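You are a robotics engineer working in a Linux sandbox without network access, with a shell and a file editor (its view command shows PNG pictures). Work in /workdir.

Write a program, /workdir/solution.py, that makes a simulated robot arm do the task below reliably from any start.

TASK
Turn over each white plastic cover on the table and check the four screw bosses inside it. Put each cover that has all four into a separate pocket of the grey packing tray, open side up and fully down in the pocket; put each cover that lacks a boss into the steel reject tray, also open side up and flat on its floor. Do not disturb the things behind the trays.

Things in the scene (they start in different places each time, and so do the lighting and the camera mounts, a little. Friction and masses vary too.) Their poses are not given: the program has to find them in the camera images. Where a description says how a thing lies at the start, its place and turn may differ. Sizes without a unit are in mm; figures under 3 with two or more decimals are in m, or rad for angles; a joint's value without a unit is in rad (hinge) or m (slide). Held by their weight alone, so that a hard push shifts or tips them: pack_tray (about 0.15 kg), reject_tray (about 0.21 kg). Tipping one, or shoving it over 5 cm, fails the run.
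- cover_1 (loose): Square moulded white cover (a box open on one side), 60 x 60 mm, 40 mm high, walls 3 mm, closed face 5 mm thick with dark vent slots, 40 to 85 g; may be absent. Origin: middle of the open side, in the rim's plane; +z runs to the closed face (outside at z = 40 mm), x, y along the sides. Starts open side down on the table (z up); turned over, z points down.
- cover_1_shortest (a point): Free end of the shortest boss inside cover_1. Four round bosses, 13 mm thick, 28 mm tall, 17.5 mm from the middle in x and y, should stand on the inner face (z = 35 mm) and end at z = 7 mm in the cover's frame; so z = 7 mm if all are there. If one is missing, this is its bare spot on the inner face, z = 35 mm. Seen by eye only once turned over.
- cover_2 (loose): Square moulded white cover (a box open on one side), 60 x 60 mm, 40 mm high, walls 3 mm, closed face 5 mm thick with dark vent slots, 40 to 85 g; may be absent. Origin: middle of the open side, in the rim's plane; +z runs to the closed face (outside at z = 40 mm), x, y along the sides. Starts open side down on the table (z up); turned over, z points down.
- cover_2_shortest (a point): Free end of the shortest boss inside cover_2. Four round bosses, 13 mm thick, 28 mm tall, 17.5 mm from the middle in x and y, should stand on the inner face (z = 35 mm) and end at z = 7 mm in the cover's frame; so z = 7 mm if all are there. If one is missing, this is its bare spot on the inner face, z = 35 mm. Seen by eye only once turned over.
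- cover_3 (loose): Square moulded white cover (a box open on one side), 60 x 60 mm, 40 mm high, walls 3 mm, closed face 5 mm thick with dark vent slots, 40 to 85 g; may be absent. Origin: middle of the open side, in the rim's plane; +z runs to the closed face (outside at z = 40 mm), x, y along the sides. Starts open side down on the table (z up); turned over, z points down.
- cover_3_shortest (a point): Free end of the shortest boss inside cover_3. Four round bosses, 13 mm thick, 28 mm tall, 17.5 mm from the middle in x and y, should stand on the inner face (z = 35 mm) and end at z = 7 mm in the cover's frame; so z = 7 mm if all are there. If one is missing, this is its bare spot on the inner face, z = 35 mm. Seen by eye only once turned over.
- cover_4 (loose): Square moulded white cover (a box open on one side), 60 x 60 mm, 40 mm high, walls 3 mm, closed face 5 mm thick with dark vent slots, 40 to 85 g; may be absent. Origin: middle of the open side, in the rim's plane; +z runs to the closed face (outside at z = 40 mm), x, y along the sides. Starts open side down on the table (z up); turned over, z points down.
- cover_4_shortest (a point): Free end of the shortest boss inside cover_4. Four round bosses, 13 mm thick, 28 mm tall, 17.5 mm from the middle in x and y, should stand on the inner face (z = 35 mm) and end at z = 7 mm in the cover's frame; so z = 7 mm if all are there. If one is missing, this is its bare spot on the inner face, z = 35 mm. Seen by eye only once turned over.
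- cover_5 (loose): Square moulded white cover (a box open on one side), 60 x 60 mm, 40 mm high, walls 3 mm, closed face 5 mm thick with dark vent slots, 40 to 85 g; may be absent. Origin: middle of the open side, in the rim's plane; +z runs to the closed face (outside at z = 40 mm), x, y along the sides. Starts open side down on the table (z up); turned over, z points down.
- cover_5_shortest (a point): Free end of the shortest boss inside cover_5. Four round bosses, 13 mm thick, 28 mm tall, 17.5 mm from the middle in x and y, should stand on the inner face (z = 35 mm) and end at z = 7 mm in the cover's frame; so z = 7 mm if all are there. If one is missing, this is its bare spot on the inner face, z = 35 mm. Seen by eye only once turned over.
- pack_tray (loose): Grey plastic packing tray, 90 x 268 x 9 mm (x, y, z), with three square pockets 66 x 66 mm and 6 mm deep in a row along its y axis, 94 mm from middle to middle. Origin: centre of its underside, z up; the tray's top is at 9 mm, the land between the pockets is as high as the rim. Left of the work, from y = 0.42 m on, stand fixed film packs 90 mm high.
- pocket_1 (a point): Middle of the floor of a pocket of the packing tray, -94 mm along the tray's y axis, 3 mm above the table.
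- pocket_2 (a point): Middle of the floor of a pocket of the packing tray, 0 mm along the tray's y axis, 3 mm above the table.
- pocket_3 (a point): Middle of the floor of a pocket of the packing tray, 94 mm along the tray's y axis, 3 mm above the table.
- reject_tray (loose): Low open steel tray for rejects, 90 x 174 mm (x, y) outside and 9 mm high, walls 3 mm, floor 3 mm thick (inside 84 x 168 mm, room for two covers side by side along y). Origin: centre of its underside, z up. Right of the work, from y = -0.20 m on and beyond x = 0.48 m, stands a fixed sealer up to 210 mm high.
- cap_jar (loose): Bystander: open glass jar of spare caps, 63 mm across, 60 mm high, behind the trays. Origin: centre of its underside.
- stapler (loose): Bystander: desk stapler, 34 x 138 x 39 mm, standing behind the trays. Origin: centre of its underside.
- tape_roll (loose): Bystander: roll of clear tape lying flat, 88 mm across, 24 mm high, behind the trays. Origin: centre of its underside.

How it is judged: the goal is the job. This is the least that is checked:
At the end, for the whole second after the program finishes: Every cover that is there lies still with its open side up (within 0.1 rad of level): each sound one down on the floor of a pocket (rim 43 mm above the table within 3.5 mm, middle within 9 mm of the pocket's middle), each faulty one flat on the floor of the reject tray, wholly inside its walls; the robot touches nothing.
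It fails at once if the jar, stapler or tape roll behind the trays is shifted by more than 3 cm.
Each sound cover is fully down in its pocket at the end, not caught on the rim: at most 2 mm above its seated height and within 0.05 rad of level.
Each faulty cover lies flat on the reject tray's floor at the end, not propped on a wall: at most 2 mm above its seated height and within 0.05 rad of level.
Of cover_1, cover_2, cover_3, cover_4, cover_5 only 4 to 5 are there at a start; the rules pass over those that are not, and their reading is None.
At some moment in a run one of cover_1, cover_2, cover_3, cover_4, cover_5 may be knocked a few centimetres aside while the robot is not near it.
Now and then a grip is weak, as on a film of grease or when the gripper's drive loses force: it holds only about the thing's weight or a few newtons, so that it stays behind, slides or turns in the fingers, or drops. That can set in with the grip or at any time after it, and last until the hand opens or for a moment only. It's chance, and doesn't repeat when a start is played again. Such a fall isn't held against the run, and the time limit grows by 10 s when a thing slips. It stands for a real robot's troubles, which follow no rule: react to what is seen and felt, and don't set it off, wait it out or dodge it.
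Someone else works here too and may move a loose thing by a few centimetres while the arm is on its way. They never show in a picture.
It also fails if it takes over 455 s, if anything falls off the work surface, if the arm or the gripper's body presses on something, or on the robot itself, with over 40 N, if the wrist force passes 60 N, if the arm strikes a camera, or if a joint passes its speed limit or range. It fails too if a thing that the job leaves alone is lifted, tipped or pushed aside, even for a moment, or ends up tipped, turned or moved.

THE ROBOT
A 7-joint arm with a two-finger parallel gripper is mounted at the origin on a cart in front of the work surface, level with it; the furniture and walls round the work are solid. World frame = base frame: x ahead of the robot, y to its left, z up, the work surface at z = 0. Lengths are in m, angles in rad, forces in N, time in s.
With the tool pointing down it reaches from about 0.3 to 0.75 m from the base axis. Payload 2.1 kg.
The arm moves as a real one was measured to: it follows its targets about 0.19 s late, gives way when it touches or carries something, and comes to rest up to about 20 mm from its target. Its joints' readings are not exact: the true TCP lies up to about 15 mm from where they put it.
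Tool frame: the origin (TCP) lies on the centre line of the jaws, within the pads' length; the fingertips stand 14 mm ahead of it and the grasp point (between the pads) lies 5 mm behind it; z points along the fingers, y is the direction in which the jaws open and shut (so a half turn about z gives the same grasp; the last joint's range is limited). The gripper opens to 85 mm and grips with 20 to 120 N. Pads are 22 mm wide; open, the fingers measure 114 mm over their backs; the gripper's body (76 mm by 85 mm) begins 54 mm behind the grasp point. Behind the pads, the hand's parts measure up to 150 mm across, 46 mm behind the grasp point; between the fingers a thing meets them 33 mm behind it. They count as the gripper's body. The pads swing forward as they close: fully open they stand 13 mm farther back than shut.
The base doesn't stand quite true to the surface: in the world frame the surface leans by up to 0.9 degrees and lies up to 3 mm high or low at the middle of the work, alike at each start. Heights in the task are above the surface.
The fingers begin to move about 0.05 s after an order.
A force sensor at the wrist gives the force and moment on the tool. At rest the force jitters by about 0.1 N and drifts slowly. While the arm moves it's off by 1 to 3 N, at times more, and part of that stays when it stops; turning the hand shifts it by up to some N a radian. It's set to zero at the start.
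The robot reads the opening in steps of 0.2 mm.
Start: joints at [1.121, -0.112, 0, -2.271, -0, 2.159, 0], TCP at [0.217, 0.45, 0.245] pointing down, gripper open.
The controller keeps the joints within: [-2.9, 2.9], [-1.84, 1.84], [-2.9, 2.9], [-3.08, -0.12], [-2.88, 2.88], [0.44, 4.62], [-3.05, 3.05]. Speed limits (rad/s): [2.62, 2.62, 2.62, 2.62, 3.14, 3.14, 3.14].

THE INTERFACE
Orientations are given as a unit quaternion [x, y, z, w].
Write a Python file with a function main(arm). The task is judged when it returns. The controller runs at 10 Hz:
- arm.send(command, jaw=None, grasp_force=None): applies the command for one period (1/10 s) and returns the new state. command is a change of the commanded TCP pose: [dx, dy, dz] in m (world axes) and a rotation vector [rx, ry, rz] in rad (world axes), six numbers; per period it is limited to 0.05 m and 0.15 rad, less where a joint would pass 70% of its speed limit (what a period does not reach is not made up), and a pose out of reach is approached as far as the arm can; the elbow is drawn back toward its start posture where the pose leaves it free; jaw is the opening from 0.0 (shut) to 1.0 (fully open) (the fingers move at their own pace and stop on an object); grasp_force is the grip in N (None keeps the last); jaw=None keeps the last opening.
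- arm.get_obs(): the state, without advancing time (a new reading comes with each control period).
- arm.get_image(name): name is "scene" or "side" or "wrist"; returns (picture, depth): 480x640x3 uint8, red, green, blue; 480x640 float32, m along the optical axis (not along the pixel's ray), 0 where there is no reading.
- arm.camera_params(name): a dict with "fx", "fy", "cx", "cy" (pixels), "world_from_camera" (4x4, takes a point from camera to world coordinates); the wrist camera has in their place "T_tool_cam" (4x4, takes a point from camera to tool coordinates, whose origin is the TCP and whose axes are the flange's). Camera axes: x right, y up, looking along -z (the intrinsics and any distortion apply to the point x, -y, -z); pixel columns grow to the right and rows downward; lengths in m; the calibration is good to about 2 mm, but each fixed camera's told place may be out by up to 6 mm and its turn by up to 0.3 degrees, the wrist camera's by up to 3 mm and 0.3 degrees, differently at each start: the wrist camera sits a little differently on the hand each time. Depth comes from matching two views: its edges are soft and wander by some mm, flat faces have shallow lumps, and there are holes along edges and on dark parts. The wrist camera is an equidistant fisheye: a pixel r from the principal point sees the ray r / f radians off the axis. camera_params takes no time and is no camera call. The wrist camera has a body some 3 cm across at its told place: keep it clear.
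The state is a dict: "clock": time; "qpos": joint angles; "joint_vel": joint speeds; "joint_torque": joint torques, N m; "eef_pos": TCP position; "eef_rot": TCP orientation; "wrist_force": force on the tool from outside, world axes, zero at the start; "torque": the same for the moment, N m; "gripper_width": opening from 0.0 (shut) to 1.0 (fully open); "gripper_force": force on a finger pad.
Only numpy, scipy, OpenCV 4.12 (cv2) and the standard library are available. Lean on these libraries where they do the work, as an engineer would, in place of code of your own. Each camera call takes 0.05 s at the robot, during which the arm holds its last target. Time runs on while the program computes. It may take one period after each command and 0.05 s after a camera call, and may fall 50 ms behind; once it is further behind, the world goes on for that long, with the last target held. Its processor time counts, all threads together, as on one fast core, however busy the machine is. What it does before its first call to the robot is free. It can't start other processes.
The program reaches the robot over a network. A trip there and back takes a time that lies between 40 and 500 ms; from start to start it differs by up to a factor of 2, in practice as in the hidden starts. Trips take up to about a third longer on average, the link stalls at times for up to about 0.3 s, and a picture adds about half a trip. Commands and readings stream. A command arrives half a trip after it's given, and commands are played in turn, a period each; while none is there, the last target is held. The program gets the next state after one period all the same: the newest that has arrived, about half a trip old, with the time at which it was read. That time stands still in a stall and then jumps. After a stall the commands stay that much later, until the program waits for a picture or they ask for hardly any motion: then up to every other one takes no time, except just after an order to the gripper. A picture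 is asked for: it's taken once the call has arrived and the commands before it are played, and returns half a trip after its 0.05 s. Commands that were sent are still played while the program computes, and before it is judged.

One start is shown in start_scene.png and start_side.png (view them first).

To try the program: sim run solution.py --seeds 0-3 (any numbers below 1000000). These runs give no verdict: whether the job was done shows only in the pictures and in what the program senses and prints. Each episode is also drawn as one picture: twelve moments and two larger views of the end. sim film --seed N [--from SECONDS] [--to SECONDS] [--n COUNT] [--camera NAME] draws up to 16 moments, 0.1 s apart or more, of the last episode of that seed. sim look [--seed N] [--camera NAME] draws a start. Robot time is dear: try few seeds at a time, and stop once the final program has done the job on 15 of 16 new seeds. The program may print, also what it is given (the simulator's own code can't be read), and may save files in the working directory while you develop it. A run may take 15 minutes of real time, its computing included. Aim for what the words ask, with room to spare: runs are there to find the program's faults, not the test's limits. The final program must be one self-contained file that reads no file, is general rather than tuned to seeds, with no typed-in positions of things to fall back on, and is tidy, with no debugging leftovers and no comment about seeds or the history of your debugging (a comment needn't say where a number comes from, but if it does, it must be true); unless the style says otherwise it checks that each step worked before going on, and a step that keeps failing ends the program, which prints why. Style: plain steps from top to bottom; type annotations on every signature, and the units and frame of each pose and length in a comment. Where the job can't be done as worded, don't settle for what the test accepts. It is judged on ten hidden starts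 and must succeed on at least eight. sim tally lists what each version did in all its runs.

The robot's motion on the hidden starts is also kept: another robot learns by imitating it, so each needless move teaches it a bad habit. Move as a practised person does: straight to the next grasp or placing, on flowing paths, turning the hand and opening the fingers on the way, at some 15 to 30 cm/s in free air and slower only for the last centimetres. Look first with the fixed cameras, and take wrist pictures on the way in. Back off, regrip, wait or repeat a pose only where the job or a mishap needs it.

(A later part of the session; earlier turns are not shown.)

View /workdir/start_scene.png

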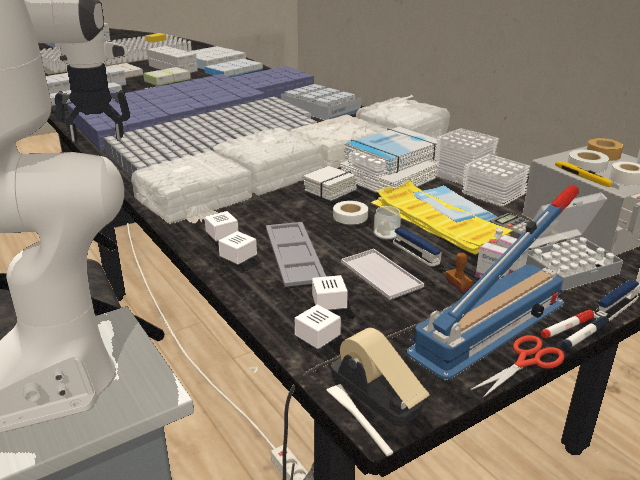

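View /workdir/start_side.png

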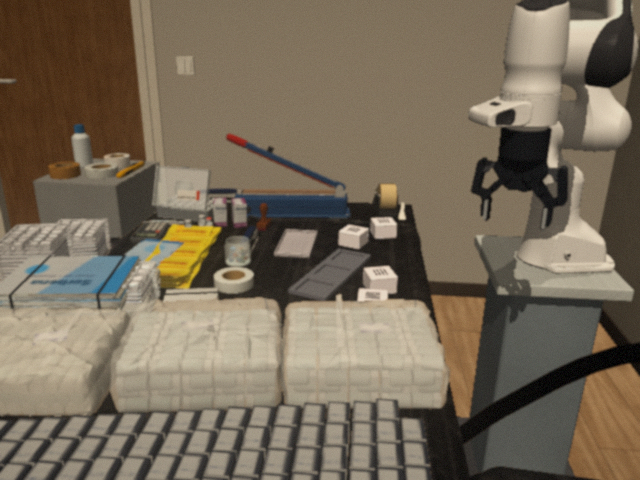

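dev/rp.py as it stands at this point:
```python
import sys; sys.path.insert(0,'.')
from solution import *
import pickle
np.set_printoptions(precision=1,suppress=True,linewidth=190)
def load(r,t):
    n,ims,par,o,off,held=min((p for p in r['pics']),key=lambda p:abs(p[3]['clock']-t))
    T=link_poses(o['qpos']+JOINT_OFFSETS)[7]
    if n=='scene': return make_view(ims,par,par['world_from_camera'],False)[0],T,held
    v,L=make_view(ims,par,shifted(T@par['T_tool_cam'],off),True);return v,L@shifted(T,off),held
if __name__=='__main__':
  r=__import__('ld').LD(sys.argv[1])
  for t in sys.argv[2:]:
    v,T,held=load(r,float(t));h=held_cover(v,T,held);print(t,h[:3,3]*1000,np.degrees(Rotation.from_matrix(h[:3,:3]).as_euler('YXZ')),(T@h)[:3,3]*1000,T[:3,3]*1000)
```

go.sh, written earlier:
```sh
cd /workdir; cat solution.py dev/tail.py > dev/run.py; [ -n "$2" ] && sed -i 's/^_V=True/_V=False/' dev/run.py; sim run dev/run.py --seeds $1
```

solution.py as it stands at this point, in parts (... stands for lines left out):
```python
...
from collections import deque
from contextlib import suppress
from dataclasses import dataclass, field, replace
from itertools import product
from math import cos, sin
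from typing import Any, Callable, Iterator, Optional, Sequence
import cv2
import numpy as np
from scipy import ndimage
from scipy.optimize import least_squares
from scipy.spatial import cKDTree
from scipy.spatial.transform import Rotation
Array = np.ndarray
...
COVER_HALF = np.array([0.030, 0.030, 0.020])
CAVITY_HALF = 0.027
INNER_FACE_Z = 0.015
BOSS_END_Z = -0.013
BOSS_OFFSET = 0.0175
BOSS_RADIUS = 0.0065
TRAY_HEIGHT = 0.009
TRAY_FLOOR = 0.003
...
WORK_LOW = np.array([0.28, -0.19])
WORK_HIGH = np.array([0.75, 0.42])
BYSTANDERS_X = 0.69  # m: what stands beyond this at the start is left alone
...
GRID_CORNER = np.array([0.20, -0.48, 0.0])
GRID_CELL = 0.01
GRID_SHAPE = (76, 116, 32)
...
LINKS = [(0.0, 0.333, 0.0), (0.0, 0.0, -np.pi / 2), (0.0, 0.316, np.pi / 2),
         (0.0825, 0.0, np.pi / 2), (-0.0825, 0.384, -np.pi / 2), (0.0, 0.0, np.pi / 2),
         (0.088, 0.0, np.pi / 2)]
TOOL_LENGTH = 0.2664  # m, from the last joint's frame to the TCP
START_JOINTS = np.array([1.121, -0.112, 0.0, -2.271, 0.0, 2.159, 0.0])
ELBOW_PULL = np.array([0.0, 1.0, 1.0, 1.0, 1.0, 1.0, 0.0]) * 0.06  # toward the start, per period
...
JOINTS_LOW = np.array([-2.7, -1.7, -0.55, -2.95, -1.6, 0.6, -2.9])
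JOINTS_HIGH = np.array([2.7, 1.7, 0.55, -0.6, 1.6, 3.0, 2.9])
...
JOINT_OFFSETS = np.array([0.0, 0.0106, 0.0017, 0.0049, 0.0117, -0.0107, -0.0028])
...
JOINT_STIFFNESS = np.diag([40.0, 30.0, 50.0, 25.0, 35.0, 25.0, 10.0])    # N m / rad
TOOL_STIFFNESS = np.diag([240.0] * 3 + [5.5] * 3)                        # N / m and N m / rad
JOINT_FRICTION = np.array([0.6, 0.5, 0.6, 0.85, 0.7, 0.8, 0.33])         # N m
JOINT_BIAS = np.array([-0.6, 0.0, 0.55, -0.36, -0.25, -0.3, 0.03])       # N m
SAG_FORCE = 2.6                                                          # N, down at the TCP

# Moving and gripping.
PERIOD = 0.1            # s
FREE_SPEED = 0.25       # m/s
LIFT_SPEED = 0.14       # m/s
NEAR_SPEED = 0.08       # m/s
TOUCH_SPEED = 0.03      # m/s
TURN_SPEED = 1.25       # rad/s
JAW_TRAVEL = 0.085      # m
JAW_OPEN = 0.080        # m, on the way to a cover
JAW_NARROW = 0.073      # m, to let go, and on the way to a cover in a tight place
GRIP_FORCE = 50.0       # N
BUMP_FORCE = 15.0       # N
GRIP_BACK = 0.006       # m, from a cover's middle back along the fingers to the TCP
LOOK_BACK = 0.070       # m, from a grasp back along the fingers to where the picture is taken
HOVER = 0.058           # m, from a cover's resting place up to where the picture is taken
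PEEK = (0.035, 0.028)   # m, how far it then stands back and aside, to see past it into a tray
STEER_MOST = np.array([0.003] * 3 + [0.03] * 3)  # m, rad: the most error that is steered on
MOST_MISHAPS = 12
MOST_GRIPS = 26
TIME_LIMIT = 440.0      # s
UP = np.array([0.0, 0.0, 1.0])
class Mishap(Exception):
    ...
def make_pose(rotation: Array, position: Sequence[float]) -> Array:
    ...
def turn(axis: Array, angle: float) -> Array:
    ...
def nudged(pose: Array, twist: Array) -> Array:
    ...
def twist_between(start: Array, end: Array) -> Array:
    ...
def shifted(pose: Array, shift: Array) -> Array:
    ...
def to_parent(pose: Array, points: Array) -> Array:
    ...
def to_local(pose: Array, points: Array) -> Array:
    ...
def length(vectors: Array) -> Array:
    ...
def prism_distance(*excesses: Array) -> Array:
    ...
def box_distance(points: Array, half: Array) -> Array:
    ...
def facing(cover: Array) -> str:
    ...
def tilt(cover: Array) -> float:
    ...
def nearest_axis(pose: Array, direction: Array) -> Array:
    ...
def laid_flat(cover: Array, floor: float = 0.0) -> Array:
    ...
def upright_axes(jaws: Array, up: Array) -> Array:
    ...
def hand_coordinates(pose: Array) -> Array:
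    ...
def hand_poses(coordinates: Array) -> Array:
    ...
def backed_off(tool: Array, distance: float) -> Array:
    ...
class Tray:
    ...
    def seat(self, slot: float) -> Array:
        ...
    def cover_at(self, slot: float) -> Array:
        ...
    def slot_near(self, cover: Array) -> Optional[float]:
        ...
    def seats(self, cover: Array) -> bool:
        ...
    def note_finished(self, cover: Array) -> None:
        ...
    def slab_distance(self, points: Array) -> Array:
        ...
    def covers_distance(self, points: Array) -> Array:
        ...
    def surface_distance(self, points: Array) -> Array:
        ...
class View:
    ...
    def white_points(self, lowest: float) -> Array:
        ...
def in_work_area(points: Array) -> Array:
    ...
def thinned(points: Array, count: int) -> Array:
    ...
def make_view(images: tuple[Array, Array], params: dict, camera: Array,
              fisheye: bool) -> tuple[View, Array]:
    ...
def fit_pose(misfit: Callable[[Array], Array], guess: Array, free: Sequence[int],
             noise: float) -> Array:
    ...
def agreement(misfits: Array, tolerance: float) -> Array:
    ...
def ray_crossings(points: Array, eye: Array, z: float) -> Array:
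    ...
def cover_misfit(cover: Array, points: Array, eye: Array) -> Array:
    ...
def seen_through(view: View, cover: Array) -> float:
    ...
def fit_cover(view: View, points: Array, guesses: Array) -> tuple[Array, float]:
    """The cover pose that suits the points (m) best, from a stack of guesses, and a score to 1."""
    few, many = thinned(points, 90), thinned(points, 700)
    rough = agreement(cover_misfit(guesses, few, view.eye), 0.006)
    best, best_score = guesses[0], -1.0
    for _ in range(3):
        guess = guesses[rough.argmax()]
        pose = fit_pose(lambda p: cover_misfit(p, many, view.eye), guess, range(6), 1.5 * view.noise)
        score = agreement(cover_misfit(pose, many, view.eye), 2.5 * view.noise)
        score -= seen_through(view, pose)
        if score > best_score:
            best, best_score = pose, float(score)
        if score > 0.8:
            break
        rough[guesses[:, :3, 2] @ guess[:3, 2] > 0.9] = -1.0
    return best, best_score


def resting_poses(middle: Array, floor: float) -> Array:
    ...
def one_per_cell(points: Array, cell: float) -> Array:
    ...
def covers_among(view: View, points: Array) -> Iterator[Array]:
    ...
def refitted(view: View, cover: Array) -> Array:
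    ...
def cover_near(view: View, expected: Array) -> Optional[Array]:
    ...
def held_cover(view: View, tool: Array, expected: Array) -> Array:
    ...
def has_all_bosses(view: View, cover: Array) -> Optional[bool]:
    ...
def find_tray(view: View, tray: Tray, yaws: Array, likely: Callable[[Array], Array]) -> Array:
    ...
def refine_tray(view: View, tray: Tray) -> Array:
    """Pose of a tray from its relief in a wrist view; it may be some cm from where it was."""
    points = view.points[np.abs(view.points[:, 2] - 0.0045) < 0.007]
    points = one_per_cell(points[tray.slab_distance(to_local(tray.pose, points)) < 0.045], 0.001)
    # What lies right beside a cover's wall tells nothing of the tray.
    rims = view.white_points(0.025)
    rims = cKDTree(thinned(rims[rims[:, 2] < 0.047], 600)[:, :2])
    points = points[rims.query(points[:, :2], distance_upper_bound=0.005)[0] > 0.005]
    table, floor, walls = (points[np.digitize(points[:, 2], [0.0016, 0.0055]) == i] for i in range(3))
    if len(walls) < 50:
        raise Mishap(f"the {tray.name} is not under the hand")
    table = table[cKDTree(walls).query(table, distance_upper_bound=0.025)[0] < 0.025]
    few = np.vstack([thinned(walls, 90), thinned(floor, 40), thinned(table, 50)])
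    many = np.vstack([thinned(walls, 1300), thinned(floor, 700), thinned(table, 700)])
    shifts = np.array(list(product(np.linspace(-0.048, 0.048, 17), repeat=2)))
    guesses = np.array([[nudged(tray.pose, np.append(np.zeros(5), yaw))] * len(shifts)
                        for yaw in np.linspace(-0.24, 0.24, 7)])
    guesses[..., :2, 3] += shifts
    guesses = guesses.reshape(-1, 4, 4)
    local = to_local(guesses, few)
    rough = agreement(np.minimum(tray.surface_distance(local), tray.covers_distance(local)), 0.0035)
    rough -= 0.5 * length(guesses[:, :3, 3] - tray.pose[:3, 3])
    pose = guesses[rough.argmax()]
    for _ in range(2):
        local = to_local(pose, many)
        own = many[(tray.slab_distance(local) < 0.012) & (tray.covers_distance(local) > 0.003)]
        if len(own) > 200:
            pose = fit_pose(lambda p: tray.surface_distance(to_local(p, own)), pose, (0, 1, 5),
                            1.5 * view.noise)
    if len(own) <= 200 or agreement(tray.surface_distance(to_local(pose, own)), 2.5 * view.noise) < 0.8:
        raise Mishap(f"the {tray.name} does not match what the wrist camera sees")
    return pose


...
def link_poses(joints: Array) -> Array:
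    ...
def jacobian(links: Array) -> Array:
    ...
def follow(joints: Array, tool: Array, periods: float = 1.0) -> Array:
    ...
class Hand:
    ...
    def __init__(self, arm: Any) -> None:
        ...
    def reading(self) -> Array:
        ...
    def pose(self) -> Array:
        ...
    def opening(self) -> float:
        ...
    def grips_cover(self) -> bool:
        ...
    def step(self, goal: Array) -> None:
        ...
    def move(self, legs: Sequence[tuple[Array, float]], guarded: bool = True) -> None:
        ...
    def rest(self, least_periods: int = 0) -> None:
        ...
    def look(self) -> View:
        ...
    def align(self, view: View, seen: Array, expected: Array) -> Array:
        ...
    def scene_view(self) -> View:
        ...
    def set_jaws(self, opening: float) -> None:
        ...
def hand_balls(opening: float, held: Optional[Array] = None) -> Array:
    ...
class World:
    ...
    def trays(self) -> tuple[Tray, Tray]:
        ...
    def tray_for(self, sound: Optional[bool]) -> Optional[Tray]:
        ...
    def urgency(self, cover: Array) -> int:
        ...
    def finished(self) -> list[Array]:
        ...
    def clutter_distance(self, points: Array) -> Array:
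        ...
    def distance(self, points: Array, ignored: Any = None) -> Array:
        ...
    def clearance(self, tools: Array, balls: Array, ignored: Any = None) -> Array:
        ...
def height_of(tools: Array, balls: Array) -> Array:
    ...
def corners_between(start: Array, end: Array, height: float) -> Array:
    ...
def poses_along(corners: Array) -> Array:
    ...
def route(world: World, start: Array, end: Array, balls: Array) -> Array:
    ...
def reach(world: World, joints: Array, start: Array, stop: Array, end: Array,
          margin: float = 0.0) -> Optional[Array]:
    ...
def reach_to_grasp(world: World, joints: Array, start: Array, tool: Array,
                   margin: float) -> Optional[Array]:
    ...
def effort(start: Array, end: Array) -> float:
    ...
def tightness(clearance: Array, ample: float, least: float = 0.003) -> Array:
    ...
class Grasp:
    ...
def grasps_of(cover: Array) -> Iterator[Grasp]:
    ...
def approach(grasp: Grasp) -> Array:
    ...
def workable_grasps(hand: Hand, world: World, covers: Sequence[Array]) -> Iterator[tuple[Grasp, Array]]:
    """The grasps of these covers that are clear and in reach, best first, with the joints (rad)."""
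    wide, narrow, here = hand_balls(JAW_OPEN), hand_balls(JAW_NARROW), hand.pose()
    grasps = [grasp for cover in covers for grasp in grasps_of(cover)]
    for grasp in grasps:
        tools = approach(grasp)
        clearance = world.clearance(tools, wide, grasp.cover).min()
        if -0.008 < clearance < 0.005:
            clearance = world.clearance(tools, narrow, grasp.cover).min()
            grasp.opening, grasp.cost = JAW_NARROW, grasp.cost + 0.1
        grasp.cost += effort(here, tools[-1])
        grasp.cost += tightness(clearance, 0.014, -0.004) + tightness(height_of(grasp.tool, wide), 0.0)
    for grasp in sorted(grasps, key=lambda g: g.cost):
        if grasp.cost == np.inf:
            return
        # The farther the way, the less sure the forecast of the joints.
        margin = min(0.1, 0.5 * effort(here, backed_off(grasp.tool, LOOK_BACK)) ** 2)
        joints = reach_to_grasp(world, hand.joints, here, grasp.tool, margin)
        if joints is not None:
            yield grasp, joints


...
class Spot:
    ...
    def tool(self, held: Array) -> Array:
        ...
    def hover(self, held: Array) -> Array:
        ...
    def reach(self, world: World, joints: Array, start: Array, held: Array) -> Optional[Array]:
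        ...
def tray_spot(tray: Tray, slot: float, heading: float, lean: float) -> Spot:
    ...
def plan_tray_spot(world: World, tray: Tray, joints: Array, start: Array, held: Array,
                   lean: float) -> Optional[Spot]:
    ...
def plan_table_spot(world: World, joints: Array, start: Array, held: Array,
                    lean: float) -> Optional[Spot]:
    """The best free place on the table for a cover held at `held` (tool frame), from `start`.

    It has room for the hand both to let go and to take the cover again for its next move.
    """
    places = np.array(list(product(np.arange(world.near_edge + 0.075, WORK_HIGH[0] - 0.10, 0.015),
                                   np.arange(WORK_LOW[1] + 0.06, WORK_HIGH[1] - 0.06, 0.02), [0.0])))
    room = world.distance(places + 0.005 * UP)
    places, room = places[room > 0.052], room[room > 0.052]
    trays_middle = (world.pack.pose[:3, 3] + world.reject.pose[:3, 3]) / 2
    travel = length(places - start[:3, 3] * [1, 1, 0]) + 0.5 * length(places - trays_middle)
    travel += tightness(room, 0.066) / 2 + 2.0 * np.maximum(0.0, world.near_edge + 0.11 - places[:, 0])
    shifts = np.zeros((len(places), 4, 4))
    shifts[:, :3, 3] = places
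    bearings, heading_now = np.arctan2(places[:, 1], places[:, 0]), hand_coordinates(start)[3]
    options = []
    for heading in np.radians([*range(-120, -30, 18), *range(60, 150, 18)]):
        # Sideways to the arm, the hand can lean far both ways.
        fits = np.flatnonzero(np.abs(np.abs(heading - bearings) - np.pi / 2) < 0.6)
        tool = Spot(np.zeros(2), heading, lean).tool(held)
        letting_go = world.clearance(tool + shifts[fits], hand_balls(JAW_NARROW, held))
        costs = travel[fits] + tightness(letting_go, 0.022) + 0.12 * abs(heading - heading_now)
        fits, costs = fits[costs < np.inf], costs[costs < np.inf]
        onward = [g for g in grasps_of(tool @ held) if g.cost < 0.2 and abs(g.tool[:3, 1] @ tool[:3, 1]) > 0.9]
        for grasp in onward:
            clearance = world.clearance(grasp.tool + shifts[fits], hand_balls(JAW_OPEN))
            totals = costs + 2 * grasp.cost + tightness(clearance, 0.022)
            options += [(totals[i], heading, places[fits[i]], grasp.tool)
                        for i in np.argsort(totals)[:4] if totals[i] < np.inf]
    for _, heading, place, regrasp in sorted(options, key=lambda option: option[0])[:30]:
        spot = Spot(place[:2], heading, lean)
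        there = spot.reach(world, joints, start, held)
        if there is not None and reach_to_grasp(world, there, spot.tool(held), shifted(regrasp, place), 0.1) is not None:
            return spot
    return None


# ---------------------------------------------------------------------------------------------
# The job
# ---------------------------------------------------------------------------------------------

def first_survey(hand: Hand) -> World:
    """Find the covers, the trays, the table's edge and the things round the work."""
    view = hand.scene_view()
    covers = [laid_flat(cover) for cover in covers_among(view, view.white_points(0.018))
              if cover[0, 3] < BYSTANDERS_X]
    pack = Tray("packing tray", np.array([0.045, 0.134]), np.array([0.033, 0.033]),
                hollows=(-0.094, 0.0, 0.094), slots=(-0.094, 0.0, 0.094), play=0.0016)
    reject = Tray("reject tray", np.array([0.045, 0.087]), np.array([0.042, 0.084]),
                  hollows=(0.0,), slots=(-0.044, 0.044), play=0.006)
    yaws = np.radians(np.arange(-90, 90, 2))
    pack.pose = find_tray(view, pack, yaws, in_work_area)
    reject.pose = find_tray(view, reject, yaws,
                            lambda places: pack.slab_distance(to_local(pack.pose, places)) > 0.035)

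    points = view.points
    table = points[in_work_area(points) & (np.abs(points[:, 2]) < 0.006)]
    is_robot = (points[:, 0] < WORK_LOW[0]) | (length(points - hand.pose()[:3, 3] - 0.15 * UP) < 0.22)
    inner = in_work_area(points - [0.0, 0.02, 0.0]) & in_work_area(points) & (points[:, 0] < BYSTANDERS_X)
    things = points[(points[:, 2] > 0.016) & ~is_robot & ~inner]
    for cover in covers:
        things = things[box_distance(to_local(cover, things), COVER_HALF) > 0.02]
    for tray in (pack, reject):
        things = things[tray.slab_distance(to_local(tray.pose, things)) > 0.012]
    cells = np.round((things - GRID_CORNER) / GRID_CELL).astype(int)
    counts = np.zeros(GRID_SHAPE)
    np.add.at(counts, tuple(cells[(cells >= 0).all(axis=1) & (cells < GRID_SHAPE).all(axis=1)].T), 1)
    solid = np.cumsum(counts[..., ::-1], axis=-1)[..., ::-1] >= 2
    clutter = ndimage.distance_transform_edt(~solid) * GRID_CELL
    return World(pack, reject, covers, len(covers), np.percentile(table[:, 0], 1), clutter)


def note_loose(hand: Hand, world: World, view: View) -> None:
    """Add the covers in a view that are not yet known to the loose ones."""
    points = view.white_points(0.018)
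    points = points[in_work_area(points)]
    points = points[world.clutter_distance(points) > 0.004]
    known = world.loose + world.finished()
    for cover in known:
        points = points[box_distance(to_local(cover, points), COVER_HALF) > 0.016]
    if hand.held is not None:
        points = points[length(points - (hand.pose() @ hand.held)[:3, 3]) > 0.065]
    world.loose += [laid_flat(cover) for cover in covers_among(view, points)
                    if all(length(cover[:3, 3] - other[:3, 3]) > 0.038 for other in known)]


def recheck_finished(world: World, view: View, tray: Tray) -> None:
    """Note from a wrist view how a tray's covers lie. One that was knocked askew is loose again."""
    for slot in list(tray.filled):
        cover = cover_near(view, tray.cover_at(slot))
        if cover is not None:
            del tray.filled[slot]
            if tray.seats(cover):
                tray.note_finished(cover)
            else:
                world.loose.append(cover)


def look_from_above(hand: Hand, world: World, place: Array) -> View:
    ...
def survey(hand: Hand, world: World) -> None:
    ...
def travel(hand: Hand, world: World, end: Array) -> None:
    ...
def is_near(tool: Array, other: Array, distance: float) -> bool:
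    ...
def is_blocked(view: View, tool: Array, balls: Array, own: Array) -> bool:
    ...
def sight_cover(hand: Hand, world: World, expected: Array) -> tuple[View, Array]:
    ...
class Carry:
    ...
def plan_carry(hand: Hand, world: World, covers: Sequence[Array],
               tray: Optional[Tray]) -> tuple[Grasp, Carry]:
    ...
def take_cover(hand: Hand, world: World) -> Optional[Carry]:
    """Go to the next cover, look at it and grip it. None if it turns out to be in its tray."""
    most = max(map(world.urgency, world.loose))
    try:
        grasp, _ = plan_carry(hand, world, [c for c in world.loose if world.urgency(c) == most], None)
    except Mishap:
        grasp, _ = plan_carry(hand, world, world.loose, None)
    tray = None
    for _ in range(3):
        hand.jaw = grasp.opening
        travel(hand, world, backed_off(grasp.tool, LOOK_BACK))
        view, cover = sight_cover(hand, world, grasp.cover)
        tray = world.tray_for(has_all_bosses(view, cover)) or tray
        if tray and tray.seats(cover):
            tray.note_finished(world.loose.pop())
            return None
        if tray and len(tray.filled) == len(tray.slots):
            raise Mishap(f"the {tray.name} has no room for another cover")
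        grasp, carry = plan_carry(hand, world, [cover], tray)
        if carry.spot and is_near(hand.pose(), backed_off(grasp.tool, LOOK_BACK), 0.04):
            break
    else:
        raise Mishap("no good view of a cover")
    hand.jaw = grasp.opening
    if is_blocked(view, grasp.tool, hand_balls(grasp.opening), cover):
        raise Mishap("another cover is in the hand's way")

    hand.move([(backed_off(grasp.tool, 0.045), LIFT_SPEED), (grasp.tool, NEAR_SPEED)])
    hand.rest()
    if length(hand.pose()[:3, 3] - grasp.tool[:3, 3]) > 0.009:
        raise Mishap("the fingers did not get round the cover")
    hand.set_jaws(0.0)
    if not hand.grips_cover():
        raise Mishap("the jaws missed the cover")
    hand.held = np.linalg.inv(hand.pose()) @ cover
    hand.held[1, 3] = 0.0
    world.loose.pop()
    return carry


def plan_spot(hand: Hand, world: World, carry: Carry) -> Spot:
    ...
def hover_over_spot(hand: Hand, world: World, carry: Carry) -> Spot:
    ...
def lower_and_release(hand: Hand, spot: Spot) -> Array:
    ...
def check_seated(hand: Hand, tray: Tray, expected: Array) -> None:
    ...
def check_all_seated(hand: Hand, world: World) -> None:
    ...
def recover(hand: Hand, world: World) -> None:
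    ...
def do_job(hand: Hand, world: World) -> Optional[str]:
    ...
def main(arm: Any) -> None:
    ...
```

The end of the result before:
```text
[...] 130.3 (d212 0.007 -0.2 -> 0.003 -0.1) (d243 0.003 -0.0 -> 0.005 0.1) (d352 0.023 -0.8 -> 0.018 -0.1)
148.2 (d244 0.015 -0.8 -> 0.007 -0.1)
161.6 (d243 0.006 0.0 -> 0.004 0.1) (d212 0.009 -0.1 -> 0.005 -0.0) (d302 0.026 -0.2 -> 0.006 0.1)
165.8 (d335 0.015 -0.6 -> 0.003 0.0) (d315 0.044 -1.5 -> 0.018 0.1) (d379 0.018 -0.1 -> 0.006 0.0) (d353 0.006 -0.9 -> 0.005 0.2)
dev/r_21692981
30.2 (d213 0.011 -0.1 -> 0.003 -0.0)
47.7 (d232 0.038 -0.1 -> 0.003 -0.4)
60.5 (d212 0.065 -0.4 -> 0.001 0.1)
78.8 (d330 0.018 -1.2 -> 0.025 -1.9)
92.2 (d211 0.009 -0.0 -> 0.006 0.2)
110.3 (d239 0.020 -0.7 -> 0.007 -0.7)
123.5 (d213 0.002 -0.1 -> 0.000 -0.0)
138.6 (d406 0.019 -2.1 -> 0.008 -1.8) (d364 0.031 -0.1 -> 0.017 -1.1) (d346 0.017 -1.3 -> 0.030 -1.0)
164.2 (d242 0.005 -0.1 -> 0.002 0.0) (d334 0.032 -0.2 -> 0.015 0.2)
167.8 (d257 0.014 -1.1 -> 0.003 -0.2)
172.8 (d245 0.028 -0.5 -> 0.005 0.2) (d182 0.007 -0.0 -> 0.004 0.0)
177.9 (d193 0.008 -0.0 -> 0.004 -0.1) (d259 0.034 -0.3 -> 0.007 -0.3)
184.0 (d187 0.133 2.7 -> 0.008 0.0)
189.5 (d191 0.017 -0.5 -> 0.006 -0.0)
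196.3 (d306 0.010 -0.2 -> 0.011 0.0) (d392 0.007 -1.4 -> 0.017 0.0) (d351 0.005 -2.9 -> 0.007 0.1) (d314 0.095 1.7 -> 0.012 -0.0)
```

```bash
cd /workdir && cat > dev/e11.py <<'E'
exec(open('dev/ed.py').read())
rep('''        if cover is not None:
            del tray.filled[slot]
            if tray.seats(cover):
                tray.note_finished(cover)
            else:
                world.loose.append(cover)
''','''        if cover is None and seen_through(view, tray.cover_at(slot)) < 0.2:
            continue  # it is hidden, not gone
        del tray.filled[slot]
        if cover is None:
            raise Mishap(f"a cover is gone from its place in the {tray.name}")
        if tray.seats(cover):
            tray.note_finished(cover)
        else:
            world.loose.append(cover)
''')
save()
E
python3 dev/e11.py; awk 'length>100{print FILENAME":"NR": "$0}' solution.py; python3 -m pyflakes solution.py 2>&1 | head
cat > dev/t9.py <<'E'
import sys; sys.path.insert(0,'.'); sys.path.insert(0,'dev')
from rp import *; import ld, solution as S
for n in sys.argv[1:]:
  r=ld.LD(n);print(n)
  class H:
    held=None
    def __init__(s): s.t=0
    def scene_view(s): return load(r,s.t)[0]
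    def pose(s): return load(r,s.t)[1]
  h=H(); w=first_survey(h); print(w.total); w.total=0
  for p in r['pics']:
    if p[0]!='scene': continue
    h.t=p[3]['clock']
    for tr in w.trays(): tr.filled={s:np.zeros(3) for s in tr.slots}
    survey(h,w); print(round(h.t,1),[(facing(c),(c[:2,3]*1000).round()) for c in w.loose],list(w.pack.filled),list(w.reject.filled))
E
python3 dev/t9.py dev/r_21689233 dev/r_21622727 dev/r_21672132 dev/r_21692981 | sed 's/array//g'
```

```text
solution.py:175:     """A cover's pose without any slight tilt, and without any slight lift off height `floor` (m)."""
solution.py:384:         pose = fit_pose(lambda p: cover_misfit(p, many, view.eye), guess, range(6), 1.5 * view.noise)
solution.py:396:     """A stack of poses: every way a cover can rest at height `floor` (m) near `middle` (m, x, y)."""
solution.py:409:     """One of the points (m) from each cube of side `cell` (m), so that near faces don't outweigh."""
solution.py:451:     return poses[agreement(cover_misfit(np.array(poses), points, view.eye), 2 * view.noise).argmax()]
solution.py:536:     table, floor, walls = (points[np.digitize(points[:, 2], [0.0016, 0.0055]) == i] for i in range(3))
solution.py:557:     if len(own) <= 200 or agreement(tray.surface_distance(to_local(pose, own)), 2.5 * view.noise) < 0.8:
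solution.py:639:         if np.abs(joints - self.joints).max() > 0.14 and length(twist_between(self.goal, goal)) > 0.01:
solution.py:723:             if abs(self.opening() - opening) < 0.006 or (opening == 0.0 and stopped and before < 0.066):
solution.py:736:     balls += [(0.0, (opening / 2 + 0.015) * y, z, 0.018) for y, z in product(sides, (-0.058, -0.085))]
solution.py:768:         on_tray = any(tray.slab_distance(to_local(tray.pose, cover[None, :3, 3]) * [1, 1, 0]) < 0.015
solution.py:829:     """The lowest clear way between two tool poses, as a stack of poses from above one to the other."""
solution.py:852:     if length(twist_between(links[7], end)) > 0.002 or world.distance(links[[4, 6], :3, 3]).min() < 0.09:
solution.py:912: def workable_grasps(hand: Hand, world: World, covers: Sequence[Array]) -> Iterator[tuple[Grasp, Array]]:
solution.py:923:         grasp.cost += tightness(clearance, 0.014, -0.004) + tightness(height_of(grasp.tool, wide), 0.0)
solution.py:993:                                    np.arange(WORK_LOW[1] + 0.06, WORK_HIGH[1] - 0.06, 0.02), [0.0])))
solution.py:998:     travel += tightness(room, 0.066) / 2 + 2.0 * np.maximum(0.0, world.near_edge + 0.11 - places[:, 0])
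solution.py:1010:         onward = [g for g in grasps_of(tool @ held) if g.cost < 0.2 and abs(g.tool[:3, 1] @ tool[:3, 1]) > 0.9]
solution.py:1019:         if there is not None and reach_to_grasp(world, there, spot.tool(held), shifted(regrasp, place), 0.1) is not None:
solution.py:1044:     is_robot = (points[:, 0] < WORK_LOW[0]) | (length(points - hand.pose()[:3, 3] - 0.15 * UP) < 0.22)
solution.py:1045:     inner = in_work_area(points - [0.0, 0.02, 0.0]) & in_work_area(points) & (points[:, 0] < BYSTANDERS_X)
solution.py:1053:     np.add.at(counts, tuple(cells[(cells >= 0).all(axis=1) & (cells < GRID_SHAPE).all(axis=1)].T), 1)
solution.py:1090:     travel(hand, world, hand_poses(np.array([[*place, np.arctan2(place[1], place[0]), 0.0, 0.0]]))[0])
solution.py:1101:                                   lambda places: 1.0 - (length(places - tray.pose[:3, 3]) / 0.12) ** 2)
solution.py:1180:         grasp, _ = plan_carry(hand, world, [c for c in world.loose if world.urgency(c) == most], None)
solution.py:1241:             if facing(tool @ hand.held) != "up" or height_of(tool, hand_balls(JAW_NARROW)) < TRAY_HEIGHT:
solution.py:1291:     """Rise from the cover just laid at pose `expected`, and see that it is fully down in its tray."""
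dev/r_21689233
4
0.4 [('down', ([545.,  24.])), ('down', ([380., 194.])), ('down', ([499., 207.])), ('down', ([413., 337.]))] [] []
31.6 [('down', ([390., 205.])), ('down', ([547.,  23.])), ('down', ([499., 206.]))] [] [-0.044]
52.0 [('side', ([421., 117.])), ('down', ([545.,  24.])), ('down', ([495., 200.]))] [0.094] [0.044]
80.4 [('down', ([498., 205.])), ('down', ([544.,  22.]))] [-0.094] [0.044]
100.7 [('side', ([512., 187.])), ('down', ([546.,  22.]))] [-0.094] [0.044]
106.9 [('side', ([512., 186.])), ('down', ([546.,  22.]))] [-0.094] [0.044]
124.1 [('down', ([545.,  22.]))] [-0.094, 0.0] [0.044]
154.4 [] [-0.094, 0.0, 0.094] [0.044]
171.2 [] [-0.094, 0.0, 0.094] [0.044]
dev/r_21622727
4
0.4 [('down', ([ 479., -107.])), ('down', ([425.,  26.])), ('down', ([497., 134.])), ('down', ([495., 237.]))] [] []
31.3 [('down', ([ 479., -107.])), ('down', ([405.,  17.])), ('down', ([498., 134.]))] [0.094] []
58.9 [('down', ([ 478., -106.])), ('down', ([404.,  16.]))] [-0.094, 0.094] []
86.7 [('down', ([406.,  17.]))] [-0.094, 0.094] [0.044]
116.1 [] [-0.094, 0.0, 0.094] [0.044]
dev/r_21672132
5
0.4 [('down', ([456., -11.])), ('down', ([ 427., -115.])), ('down', ([516.,  88.])), ('down', ([422., 215.])), ('down', ([517., 201.]))] [] []
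30.8 [('down', ([455., -10.])), ('down', ([ 473., -125.])), ('down', ([517.,  88.])), ('down', ([423., 213.]))] [] [0.044]
60.1 [('down', ([453., -11.])), ('down', ([ 474., -123.])), ('down', ([421., 213.]))] [] [-0.044, 0.044]
69.9 [('down', ([ 473., -128.])), ('down', ([455., -10.])), ('down', ([420., 214.]))] [-0.094, 0.0] [-0.044, 0.044]
99.7 [('down', ([ 472., -128.])), ('down', ([422., 213.]))] [-0.094] [-0.044, 0.044]
130.9 [('down', ([ 472., -128.]))] [-0.094, 0.0] [-0.044, 0.044]
162.2 [] [-0.094, 0.0, 0.094] [-0.044, 0.044]
dev/r_21692981
5
0.4 [('down', ([ 429., -125.])), ('down', ([453., -13.])), ('down', ([424.,  96.])), ('down', ([458., 200.])), ('down', ([435., 374.]))] [] []
30.8 [('down', ([453., -14.])), ('down', ([ 418., -102.])), ('down', ([423.,  96.])), ('down', ([432., 374.]))] [] [0.044]
61.2 [('down', ([ 418., -103.])), ('down', ([425.,  95.])), ('down', ([415., 394.]))] [-0.094] [0.044]
92.7 [('down', ([ 417., -101.])), ('down', ([417., 392.]))] [-0.094, 0.0] [0.044]
124.0 [('down', ([416., 393.]))] [-0.094, 0.0, 0.094] [0.044]
164.7 [] [-0.094, 0.0, 0.094] [-0.044, 0.044]
170.5 [] [-0.094, 0.0, 0.094] [-0.044, 0.044]
175.5 [] [-0.094, 0.0, 0.094] [-0.044, 0.044]
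180.4 [] [-0.094, 0.0, 0.094] [-0.044, 0.044]
186.8 [] [-0.094, 0.0, 0.094] [-0.044, 0.044]
192.4 [] [-0.094, 0.0, 0.094] [-0.044, 0.044]
```

```bash
cd /workdir && cat > dev/e12.py <<'E'
exec(open('dev/ed.py').read())
rep('''A cover's pose without any slight tilt, and without any slight lift off height `floor` (m).''','''A cover's pose without any slight tilt, or any slight lift off height `floor` (m).''')
rep('''        guess = guesses[rough.argmax()]
        pose = fit_pose(lambda p: cover_misfit(p, many, view.eye), guess, range(6), 1.5 * view.noise)
''','''        guess = guesses[rough.argmax()]
        pose = fit_pose(lambda p: cover_misfit(p, many, view.eye), guess, range(6),
                        1.5 * view.noise)
''')
rep('''every way a cover can rest at height `floor` (m) near `middle` (m, x, y).''','''each way a cover can rest at height `floor` (m) near `middle` (m).''')
rep('''One of the points (m) from each cube of side `cell` (m), so that near faces don't outweigh.''','''One of the points (m) from each cube of side `cell` (m), to even out their density.''')
rep('''    return poses[agreement(cover_misfit(np.array(poses), points, view.eye), 2 * view.noise).argmax()]
''','''    scores = agreement(cover_misfit(np.array(poses), points, view.eye), 2 * view.noise)
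    return poses[scores.argmax()]
''')
rep('''    table, floor, walls = (points[np.digitize(points[:, 2], [0.0016, 0.0055]) == i] for i in range(3))
''','''    layer = np.digitize(points[:, 2], [0.0016, 0.0055])
    table, floor, walls = points[layer == 0], points[layer == 1], points[layer == 2]
''')
rep('''        if len(own) > 200:
            pose = fit_pose(lambda p: tray.surface_distance(to_local(p, own)), pose, (0, 1, 5),
                            1.5 * view.noise)
    if len(own) <= 200 or agreement(tray.surface_distance(to_local(pose, own)), 2.5 * view.noise) < 0.8:
''','''        if len(own) <= 200:
            raise Mishap(f"too little of the {tray.name} is to be seen")
        pose = fit_pose(lambda p: tray.surface_distance(to_local(p, own)), pose, (0, 1, 5),
                        1.5 * view.noise)
    if agreement(tray.surface_distance(to_local(pose, own)), 2.5 * view.noise) < 0.8:
''')
rep('''        if np.abs(joints - self.joints).max() > 0.14 and length(twist_between(self.goal, goal)) > 0.01:
            self.step(nudged(self.goal, twist_between(self.goal, goal) / 2))
''','''        stride = twist_between(self.goal, goal)
        if np.abs(joints - self.joints).max() > JOINT_STRIDE and length(stride) > 0.01:
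            self.step(nudged(self.goal, stride / 2))
''')
rep('''TURN_SPEED = 1.25       # rad/s
''','''TURN_SPEED = 1.25       # rad/s
JOINT_STRIDE = 0.14     # rad, the most that a joint is asked to turn in one period
''')
rep('''            if abs(self.opening() - opening) < 0.006 or (opening == 0.0 and stopped and before < 0.066):
''','''            gripping = opening == 0.0 and stopped and before < 0.066
            if gripping or abs(self.opening() - opening) < 0.006:
''')
rep('''    balls += [(0.0, (opening / 2 + 0.015) * y, z, 0.018) for y, z in product(sides, (-0.058, -0.085))]
''','''    balls += [(0.0, (opening / 2 + 0.015) * y, z, 0.018)
              for y, z in product(sides, (-0.058, -0.085))]
''')
rep('''        on_tray = any(tray.slab_distance(to_local(tray.pose, cover[None, :3, 3]) * [1, 1, 0]) < 0.015
                      for tray in self.trays())
''','''        foot = cover[None, :3, 3] * [1, 1, 0]
        on_tray = any(t.slab_distance(to_local(t.pose, foot)) < 0.015 for t in self.trays())
''')
rep('''The lowest clear way between two tool poses, as a stack of poses from above one to the other.''','''The lowest clear way from above one tool pose to above another, as a stack of poses.''')
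rep('''    if length(twist_between(links[7], end)) > 0.002 or world.distance(links[[4, 6], :3, 3]).min() < 0.09:
        return None
    return joints
''','''    arrived = length(twist_between(links[7], end)) < 0.002
    wrist_clear = world.distance(links[[4, 6], :3, 3]).min() > 0.09
    return joints if arrived and wrist_clear else None
''')
rep('''def workable_grasps(hand: Hand, world: World, covers: Sequence[Array]) -> Iterator[tuple[Grasp, Array]]:''','''def workable_grasps(hand: Hand, world: World,
                    covers: Sequence[Array]) -> Iterator[tuple[Grasp, Array]]:''')
rep('''        grasp.cost += effort(here, tools[-1])
        grasp.cost += tightness(clearance, 0.014, -0.004) + tightness(height_of(grasp.tool, wide), 0.0)
''','''        grasp.cost += effort(here, tools[-1]) + tightness(clearance, 0.014, -0.004)
        grasp.cost += tightness(height_of(grasp.tool, wide), 0.0)
''')
rep('''    places = np.array(list(product(np.arange(world.near_edge + 0.075, WORK_HIGH[0] - 0.10, 0.015),
                                   np.arange(WORK_LOW[1] + 0.06, WORK_HIGH[1] - 0.06, 0.02), [0.0])))
''','''    xs = np.arange(world.near_edge + 0.075, WORK_HIGH[0] - 0.10, 0.015)
    ys = np.arange(WORK_LOW[1] + 0.06, WORK_HIGH[1] - 0.06, 0.02)
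    places = np.array(list(product(xs, ys, [0.0])))
''')
rep('''    travel = length(places - start[:3, 3] * [1, 1, 0]) + 0.5 * length(places - trays_middle)
    travel += tightness(room, 0.066) / 2 + 2.0 * np.maximum(0.0, world.near_edge + 0.11 - places[:, 0])
''','''    place_costs = (length(places - start[:3, 3] * [1, 1, 0]) + 0.5 * length(places - trays_middle)
                   + 0.5 * tightness(room, 0.066)
                   + 2.0 * np.maximum(0.0, world.near_edge + 0.11 - places[:, 0]))
''')
rep("costs = travel[fits] +","costs = place_costs[fits] +")
rep('''        onward = [g for g in grasps_of(tool @ held) if g.cost < 0.2 and abs(g.tool[:3, 1] @ tool[:3, 1]) > 0.9]
''','''        onward = [grasp for grasp in grasps_of(tool @ held)
                  if grasp.cost < 0.2 and abs(grasp.tool[:3, 1] @ tool[:3, 1]) > 0.9]
''')
rep('''        if there is not None and reach_to_grasp(world, there, spot.tool(held), shifted(regrasp, place), 0.1) is not None:
            return spot
''','''        if there is None:
            continue
        if reach_to_grasp(world, there, spot.tool(held), shifted(regrasp, place), 0.1) is not None:
            return spot
''')
between("def first_survey","def note_loose",'''def map_clutter(hand: Hand, view: View, covers: Sequence[Array], trays: Sequence[Tray]) -> Array:
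    """Distance (m) from each cell of the grid to the things that stand round the work."""
    points, wrist = view.points, hand.pose()[:3, 3] + 0.15 * UP
    is_robot = (points[:, 0] < WORK_LOW[0]) | (length(points - wrist) < 0.22)
    is_work = (in_work_area(points) & in_work_area(points - [0.0, 0.02, 0.0])
               & (points[:, 0] < BYSTANDERS_X))
    things = points[(points[:, 2] > 0.016) & ~is_robot & ~is_work]
    for cover in covers:
        things = things[box_distance(to_local(cover, things), COVER_HALF) > 0.02]
    for tray in trays:
        things = things[tray.slab_distance(to_local(tray.pose, things)) > 0.012]
    counts = np.histogramdd((things - GRID_CORNER) / GRID_CELL + 0.5, bins=GRID_SHAPE,
                            range=[(0, size) for size in GRID_SHAPE])[0]
    solid = np.cumsum(counts[..., ::-1], axis=-1)[..., ::-1] >= 2  # all that is under a thing too
    return ndimage.distance_transform_edt(~solid) * GRID_CELL


def first_survey(hand: Hand) -> World:
    """Find the covers, the trays, the table's edge and the things round the work."""
    view = hand.scene_view()
    covers = [laid_flat(cover) for cover in covers_among(view, view.white_points(0.018))
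              if cover[0, 3] < BYSTANDERS_X]
    pack = Tray("packing tray", np.array([0.045, 0.134]), np.array([0.033, 0.033]),
                hollows=(-0.094, 0.0, 0.094), slots=(-0.094, 0.0, 0.094), play=0.0016)
    reject = Tray("reject tray", np.array([0.045, 0.087]), np.array([0.042, 0.084]),
                  hollows=(0.0,), slots=(-0.044, 0.044), play=0.006)
    yaws = np.radians(np.arange(-90, 90, 2))
    pack.pose = find_tray(view, pack, yaws, in_work_area)
    reject.pose = find_tray(view, reject, yaws,
                            lambda places: pack.slab_distance(to_local(pack.pose, places)) > 0.035)
    table = view.points[in_work_area(view.points) & (np.abs(view.points[:, 2]) < 0.006)]
    return World(pack, reject, covers, len(covers), np.percentile(table[:, 0], 1),
                 map_clutter(hand, view, covers, (pack, reject)))


''')
rep('''    travel(hand, world, hand_poses(np.array([[*place, np.arctan2(place[1], place[0]), 0.0, 0.0]]))[0])
''','''    bearing = np.arctan2(place[1], place[0])
    travel(hand, world, hand_poses(np.array([[*place, bearing, 0.0, 0.0]]))[0])
''')
rep('''                                  lambda places: 1.0 - (length(places - tray.pose[:3, 3]) / 0.12) ** 2)''','''                                  lambda at: 1.0 - (length(at - tray.pose[:3, 3]) / 0.12) ** 2)''')
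rep('''    most = max(map(world.urgency, world.loose))
    try:
        grasp, _ = plan_carry(hand, world, [c for c in world.loose if world.urgency(c) == most], None)
''','''    most = max(map(world.urgency, world.loose))
    urgent = [cover for cover in world.loose if world.urgency(cover) == most]
    try:
        grasp, _ = plan_carry(hand, world, urgent, None)
''')
rep('''            if facing(tool @ hand.held) != "up" or height_of(tool, hand_balls(JAW_NARROW)) < TRAY_HEIGHT:
''','''            fingers_height = height_of(tool, hand_balls(JAW_NARROW))
            if facing(tool @ hand.held) != "up" or fingers_height < TRAY_HEIGHT:
''')
rep('''Rise from the cover just laid at pose `expected`, and see that it is fully down in its tray.''','''Rise from the cover just laid at pose `expected`, and see that it is fully down.''')
save()
E
python3 dev/e12.py; awk 'length>100{print FILENAME":"NR": "$0}' solution.py; python3 - <<'E'
import ast,re
s=open('/workdir/solution.py').read();t=ast.parse(s)
for n in ast.walk(t):
    if isinstance(n,ast.FunctionDef):
        if n.returns is None or any(a.annotation is None and a.arg!='self' for a in n.args.args): print('ann',n.name)
        if len(re.findall(r'\b'+n.name+r'\b',s))<2: print('unused',n.name)
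    if isinstance(n,(ast.Import,ast.ImportFrom)):
        for a in n.names:
            if len(re.findall(r'\b'+(a.asname or a.name)+r'\b',s))<2: print('imp',a.name)
for c in re.findall(r'^([A-Z_]+) =',s,re.M):
    if len(re.findall(r'\b'+c+r'\b',s))<2: print('const',c)
E
python3 dev/t9.py dev/r_21622727 | head -4; rm dev/r_*; bash dev/go.sh 11-14 > dev/out2.txt; grep -vE '^\s+\[[0-9.]+\]  +(look|jaws|align|held|sound)' dev/out2.txt | sed 's/array//g' | cut -c1-240
```

```text
unused main
unused __init__
dev/r_21622727
4
0.4 [('down', array([ 479., -107.])), ('down', array([425.,  26.])), ('down', array([497., 134.])), ('down', array([495., 237.]))] [] []
31.3 [('down', array([ 479., -107.])), ('down', array([405.,  17.])), ('down', array([498., 134.]))] [0.094] []
seed 11: ran (131.83 s, 3.39 s of it while the program computed)
  peaks (forces smoothed over 0.04 s; joint_speed as a share of its limit): {'wrist_N': 6.74, 'joint_speed': 0.42}; upsets: ['cover_4 knocked at 35.7 s']
  printed:
    [0.5] first [([ 424., -109.]), ([463.,  56.]), ([ 538., -100.]), ([361., 214.])] [610.7 286.2] [654. -19.]
    [32.4]   slot packing tray True tilt 0.003 [0.5 1.9 0. ]
    [33.1] survey [('down', ([ 538., -100.,   20.])), ('down', ([ 426., -110.,   20.])), ('down', ([461.,  57.,  20.]))] {0.0: 0} {}
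    [63.4]   slot packing tray True tilt 0.001 [0.  1.  0.1]
    [64.3] survey [('down', ([ 538., -100.,   20.])), ('down', ([ 426., -111.,   20.]))] {0.0: 0, -0.094: 0} {}
    [95.5]   slot packing tray True tilt 0.001 [0.6 2.1 0. ]
    [96.1] survey [('down', ([ 424., -111.,   20.]))] {0.0: 0, -0.094: 0, 0.094: 0} {}
    [125.6]   slot reject tray True tilt 0.001 [-1.2  0.4  0. ]
    [126.3] survey [] {0.0: 0, -0.094: 0, 0.094: 0} {-0.044: 0}
    [129.8]   slot packing tray True tilt 0.003 [3.  0.8 0.1]
    [129.8]   slot packing tray True tilt 0.0 [-0.3  0.2  0. ]
    [129.8]   slot packing tray True tilt 0.004 [ 0.8  1.3 -0. ]
    [129.8]   slot reject tray True tilt 0.01 [-1.6 -0.   0. ]
    Done. Of 4 covers, 3 are packed and 1 rejected.
    /workdir/dev/r_22237002
seed 12: ran (149.28 s, 4.17 s of it while the program computed)
  peaks (forces smoothed over 0.04 s; joint_speed as a share of its limit): {'wrist_N': 8.16, 'joint_speed': 0.44}; upsets: ['cover_2 knocked at 18.2 s']
  printed:
    [0.3] first [([ 432., -116.]), ([478.,  -4.]), ([439., 104.]), ([424., 218.]), ([392., 309.])] [575. 251.] [606.5 -47.5]
    [29.4]   slot packing tray True tilt 0.005 [ 0.3 -2.  -0.1]
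    [29.8] survey [('down', ([479.,  -3.,  20.])), ('down', ([ 432., -117.,   20.])), ('down', ([498., 111.,  20.])), ('down', ([423., 217.,  20.]))] {0.0: 0} {}
    [58.4]   slot packing tray True tilt 0.004 [ 0.8 -0.8 -0. ]
    [58.9] survey [('down', ([ 432., -116.,   20.])), ('down', ([479.,  -4.,  20.])), ('down', ([497., 112.,  20.]))] {0.0: 0, 0.094: 0} {}
    [86.9]   slot reject tray True tilt 0.004 [-0.2 -0.8 -0. ]
    [87.4] survey [('down', ([ 432., -115.,   20.])), ('down', ([498., 112.,  20.]))] {0.0: 0, 0.094: 0} {0.044: 0}
    [116.1]   slot packing tray True tilt 0.002 [ 0.5 -0.8 -0. ]
    [116.5] survey [('down', ([497., 111.,  20.]))] {0.0: 0, 0.094: 0, -0.094: 0} {0.044: 0}
    [143.9]   slot reject tray True tilt 0.002 [ 0.4 -0.4 -0. ]
    [144.3] survey [] {0.0: 0, 0.094: 0, -0.094: 0} {0.044: 0, -0.044: 0}
    [147.3]   slot packing tray True tilt 0.012 [ 1.  -2.9  0.1]
    [147.3]   slot packing tray True tilt 0.01 [ 1.5 -1.4  0. ]
    [147.3]   slot packing tray True tilt 0.006 [ 0.1 -2.1  0.1]
    [147.3]   slot reject tray True tilt 0.003 [0.8 0.1 0. ]
    [147.3]   slot reject tray True tilt 0.012 [ 0.9  0.2 -0. ]
    Done. Of 5 covers, 3 are packed and 2 rejected.
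    /workdir/dev/r_22258667
seed 13: ran (166.1 s, 4.35 s of it while the program computed)
  peaks (forces smoothed over 0.04 s; joint_speed as a share of its limit): {'wrist_N': 7.37, 'joint_speed': 0.43}; upsets: ['cover_1 was moved 32 mm at 36.0 s', 'cover_1 knocked at 53.3 s']
  printed:
    [0.4] first [([410., 162.]), ([ 407., -126.]), ([473.,  11.]), ([398., 285.]), ([504., 340.])] [605.  207.6] [652.3 -57.8]
    [33.2]   slot packing tray True tilt 0.006 [0.3 1.6 0. ]
    [33.8] survey [('down', ([ 407., -127.,   20.])), ('down', ([398., 284.,  20.])), ('down', ([473.,  11.,  20.])), ('down', ([411., 164.,  20.]))] {-0.094: 0} {}
    [65.0]   slot packing tray True tilt 0.003 [ 1.  -0.6 -0.1]
    [65.7] survey [('down', ([401., -88.,  20.])), ('down', ([408., 162.,  20.])), ('down', ([397., 286.,  20.]))] {-0.094: 0, 0.0: 0} {}
    [94.3]   slot reject tray True tilt 0.004 [-0.8  0.4 -0. ]
    [94.8] survey [('down', ([402., -88.,  20.])), ('down', ([397., 285.,  20.]))] {-0.094: 0, 0.0: 0} {0.044: 0}
    [131.8]   slot packing tray True tilt 0.006 [ 0.8 -1.3 -0. ]
    [132.4] survey [('down', ([398., 283.,  20.]))] {-0.094: 0, 0.0: 0, 0.094: 0} {0.044: 0}
    [160.3]   slot reject tray True tilt 0.004 [-0.5 -0.2 -0. ]
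    [161.0] survey [] {-0.094: 0, 0.0: 0, 0.094: 0} {0.044: 0, -0.044: 0}
    [164.1]   slot packing tray True tilt 0.001 [-0.4 -5.1 -0. ]
    [164.1]   slot packing tray True tilt 0.002 [ 1.9 -7.4  0.1]
    [164.1]   slot packing tray True tilt 0.005 [ 2.7 -8.6  0.1]
    [164.1]   slot reject tray True tilt 0.002 [-0.3 -1.   0.1]
    [164.1]   slot reject tray True tilt 0.007 [-0.7 -0.2  0. ]
    Done. Of 5 covers, 3 are packed and 2 rejected.
    /workdir/dev/r_22271838
seed 14: ran (143.48 s, 4.47 s of it while the program computed)
  peaks (forces smoothed over 0.04 s; joint_speed as a share of its limit): {'wrist_N': 6.89, 'joint_speed': 0.43}; upsets: ['cover_4 knocked at 52.4 s']
  printed:
    [0.3] first [([ 483., -120.]), ([499., -14.]), ([457.,  94.]), ([411., 309.]), ([445., 198.])] [593.6 253.7] [659.8 -20. ]
    [28.5]   slot packing tray True tilt 0.006 [ 0.7  0.1 -0.1]
    [28.8] survey [('down', ([ 484., -118.,   20.])), ('down', ([500., -13.,  20.])), ('down', ([460.,  93.,  20.])), ('down', ([447., 198.,  20.]))] {0.094: 0} {}
    [56.0]   slot reject tray True tilt 0.005 [ 0.2 -0.3 -0. ]
    [56.4] survey [('down', ([500., -13.,  20.])), ('down', ([ 483., -118.,   20.])), ('down', ([446., 198.,  20.]))] {0.094: 0} {0.044: 0}
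    [82.8]   slot packing tray True tilt 0.008 [-0.7 -0.4  0.1]
    [83.2] survey [('down', ([ 482., -118.,   20.])), ('down', ([447., 200.,  20.]))] {0.094: 0, -0.094: 0} {0.044: 0}
    [109.9]   slot reject tray True tilt 0.007 [-0.1 -1.   0. ]
    [110.4] survey [('down', ([ 484., -118.,   20.]))] {0.094: 0, -0.094: 0} {0.044: 0, -0.044: 0}
    [138.3]   slot packing tray True tilt 0.004 [ 0.1 -0.7 -0. ]
    [138.6] survey [] {0.094: 0, -0.094: 0, 0.0: 0} {0.044: 0, -0.044: 0}
    [141.4]   slot packing tray True tilt 0.009 [-3.3 -3.2  0.1]
    [141.4]   slot packing tray True tilt 0.0 [ 0.7 -0.4  0.1]
    [141.4]   slot packing tray True tilt 0.006 [ 0.1 -0.4  0. ]
    [141.4]   slot reject tray True tilt 0.006 [ 0.8  1.1 -0. ]
    [141.4]   slot reject tray True tilt 0.003 [ 0.3 -0.3 -0.2]
    Done. Of 5 covers, 3 are packed and 2 rejected.
    /workdir/dev/r_22247082
seed 11 drawn, picture: /workdir/pics/film_31_11.png
seed 12 drawn, picture: /workdir/pics/film_31_12.png
seed 13 drawn, picture: /workdir/pics/film_31_13.png
seed 14 drawn, picture: /workdir/pics/film_31_14.png
4 run
```

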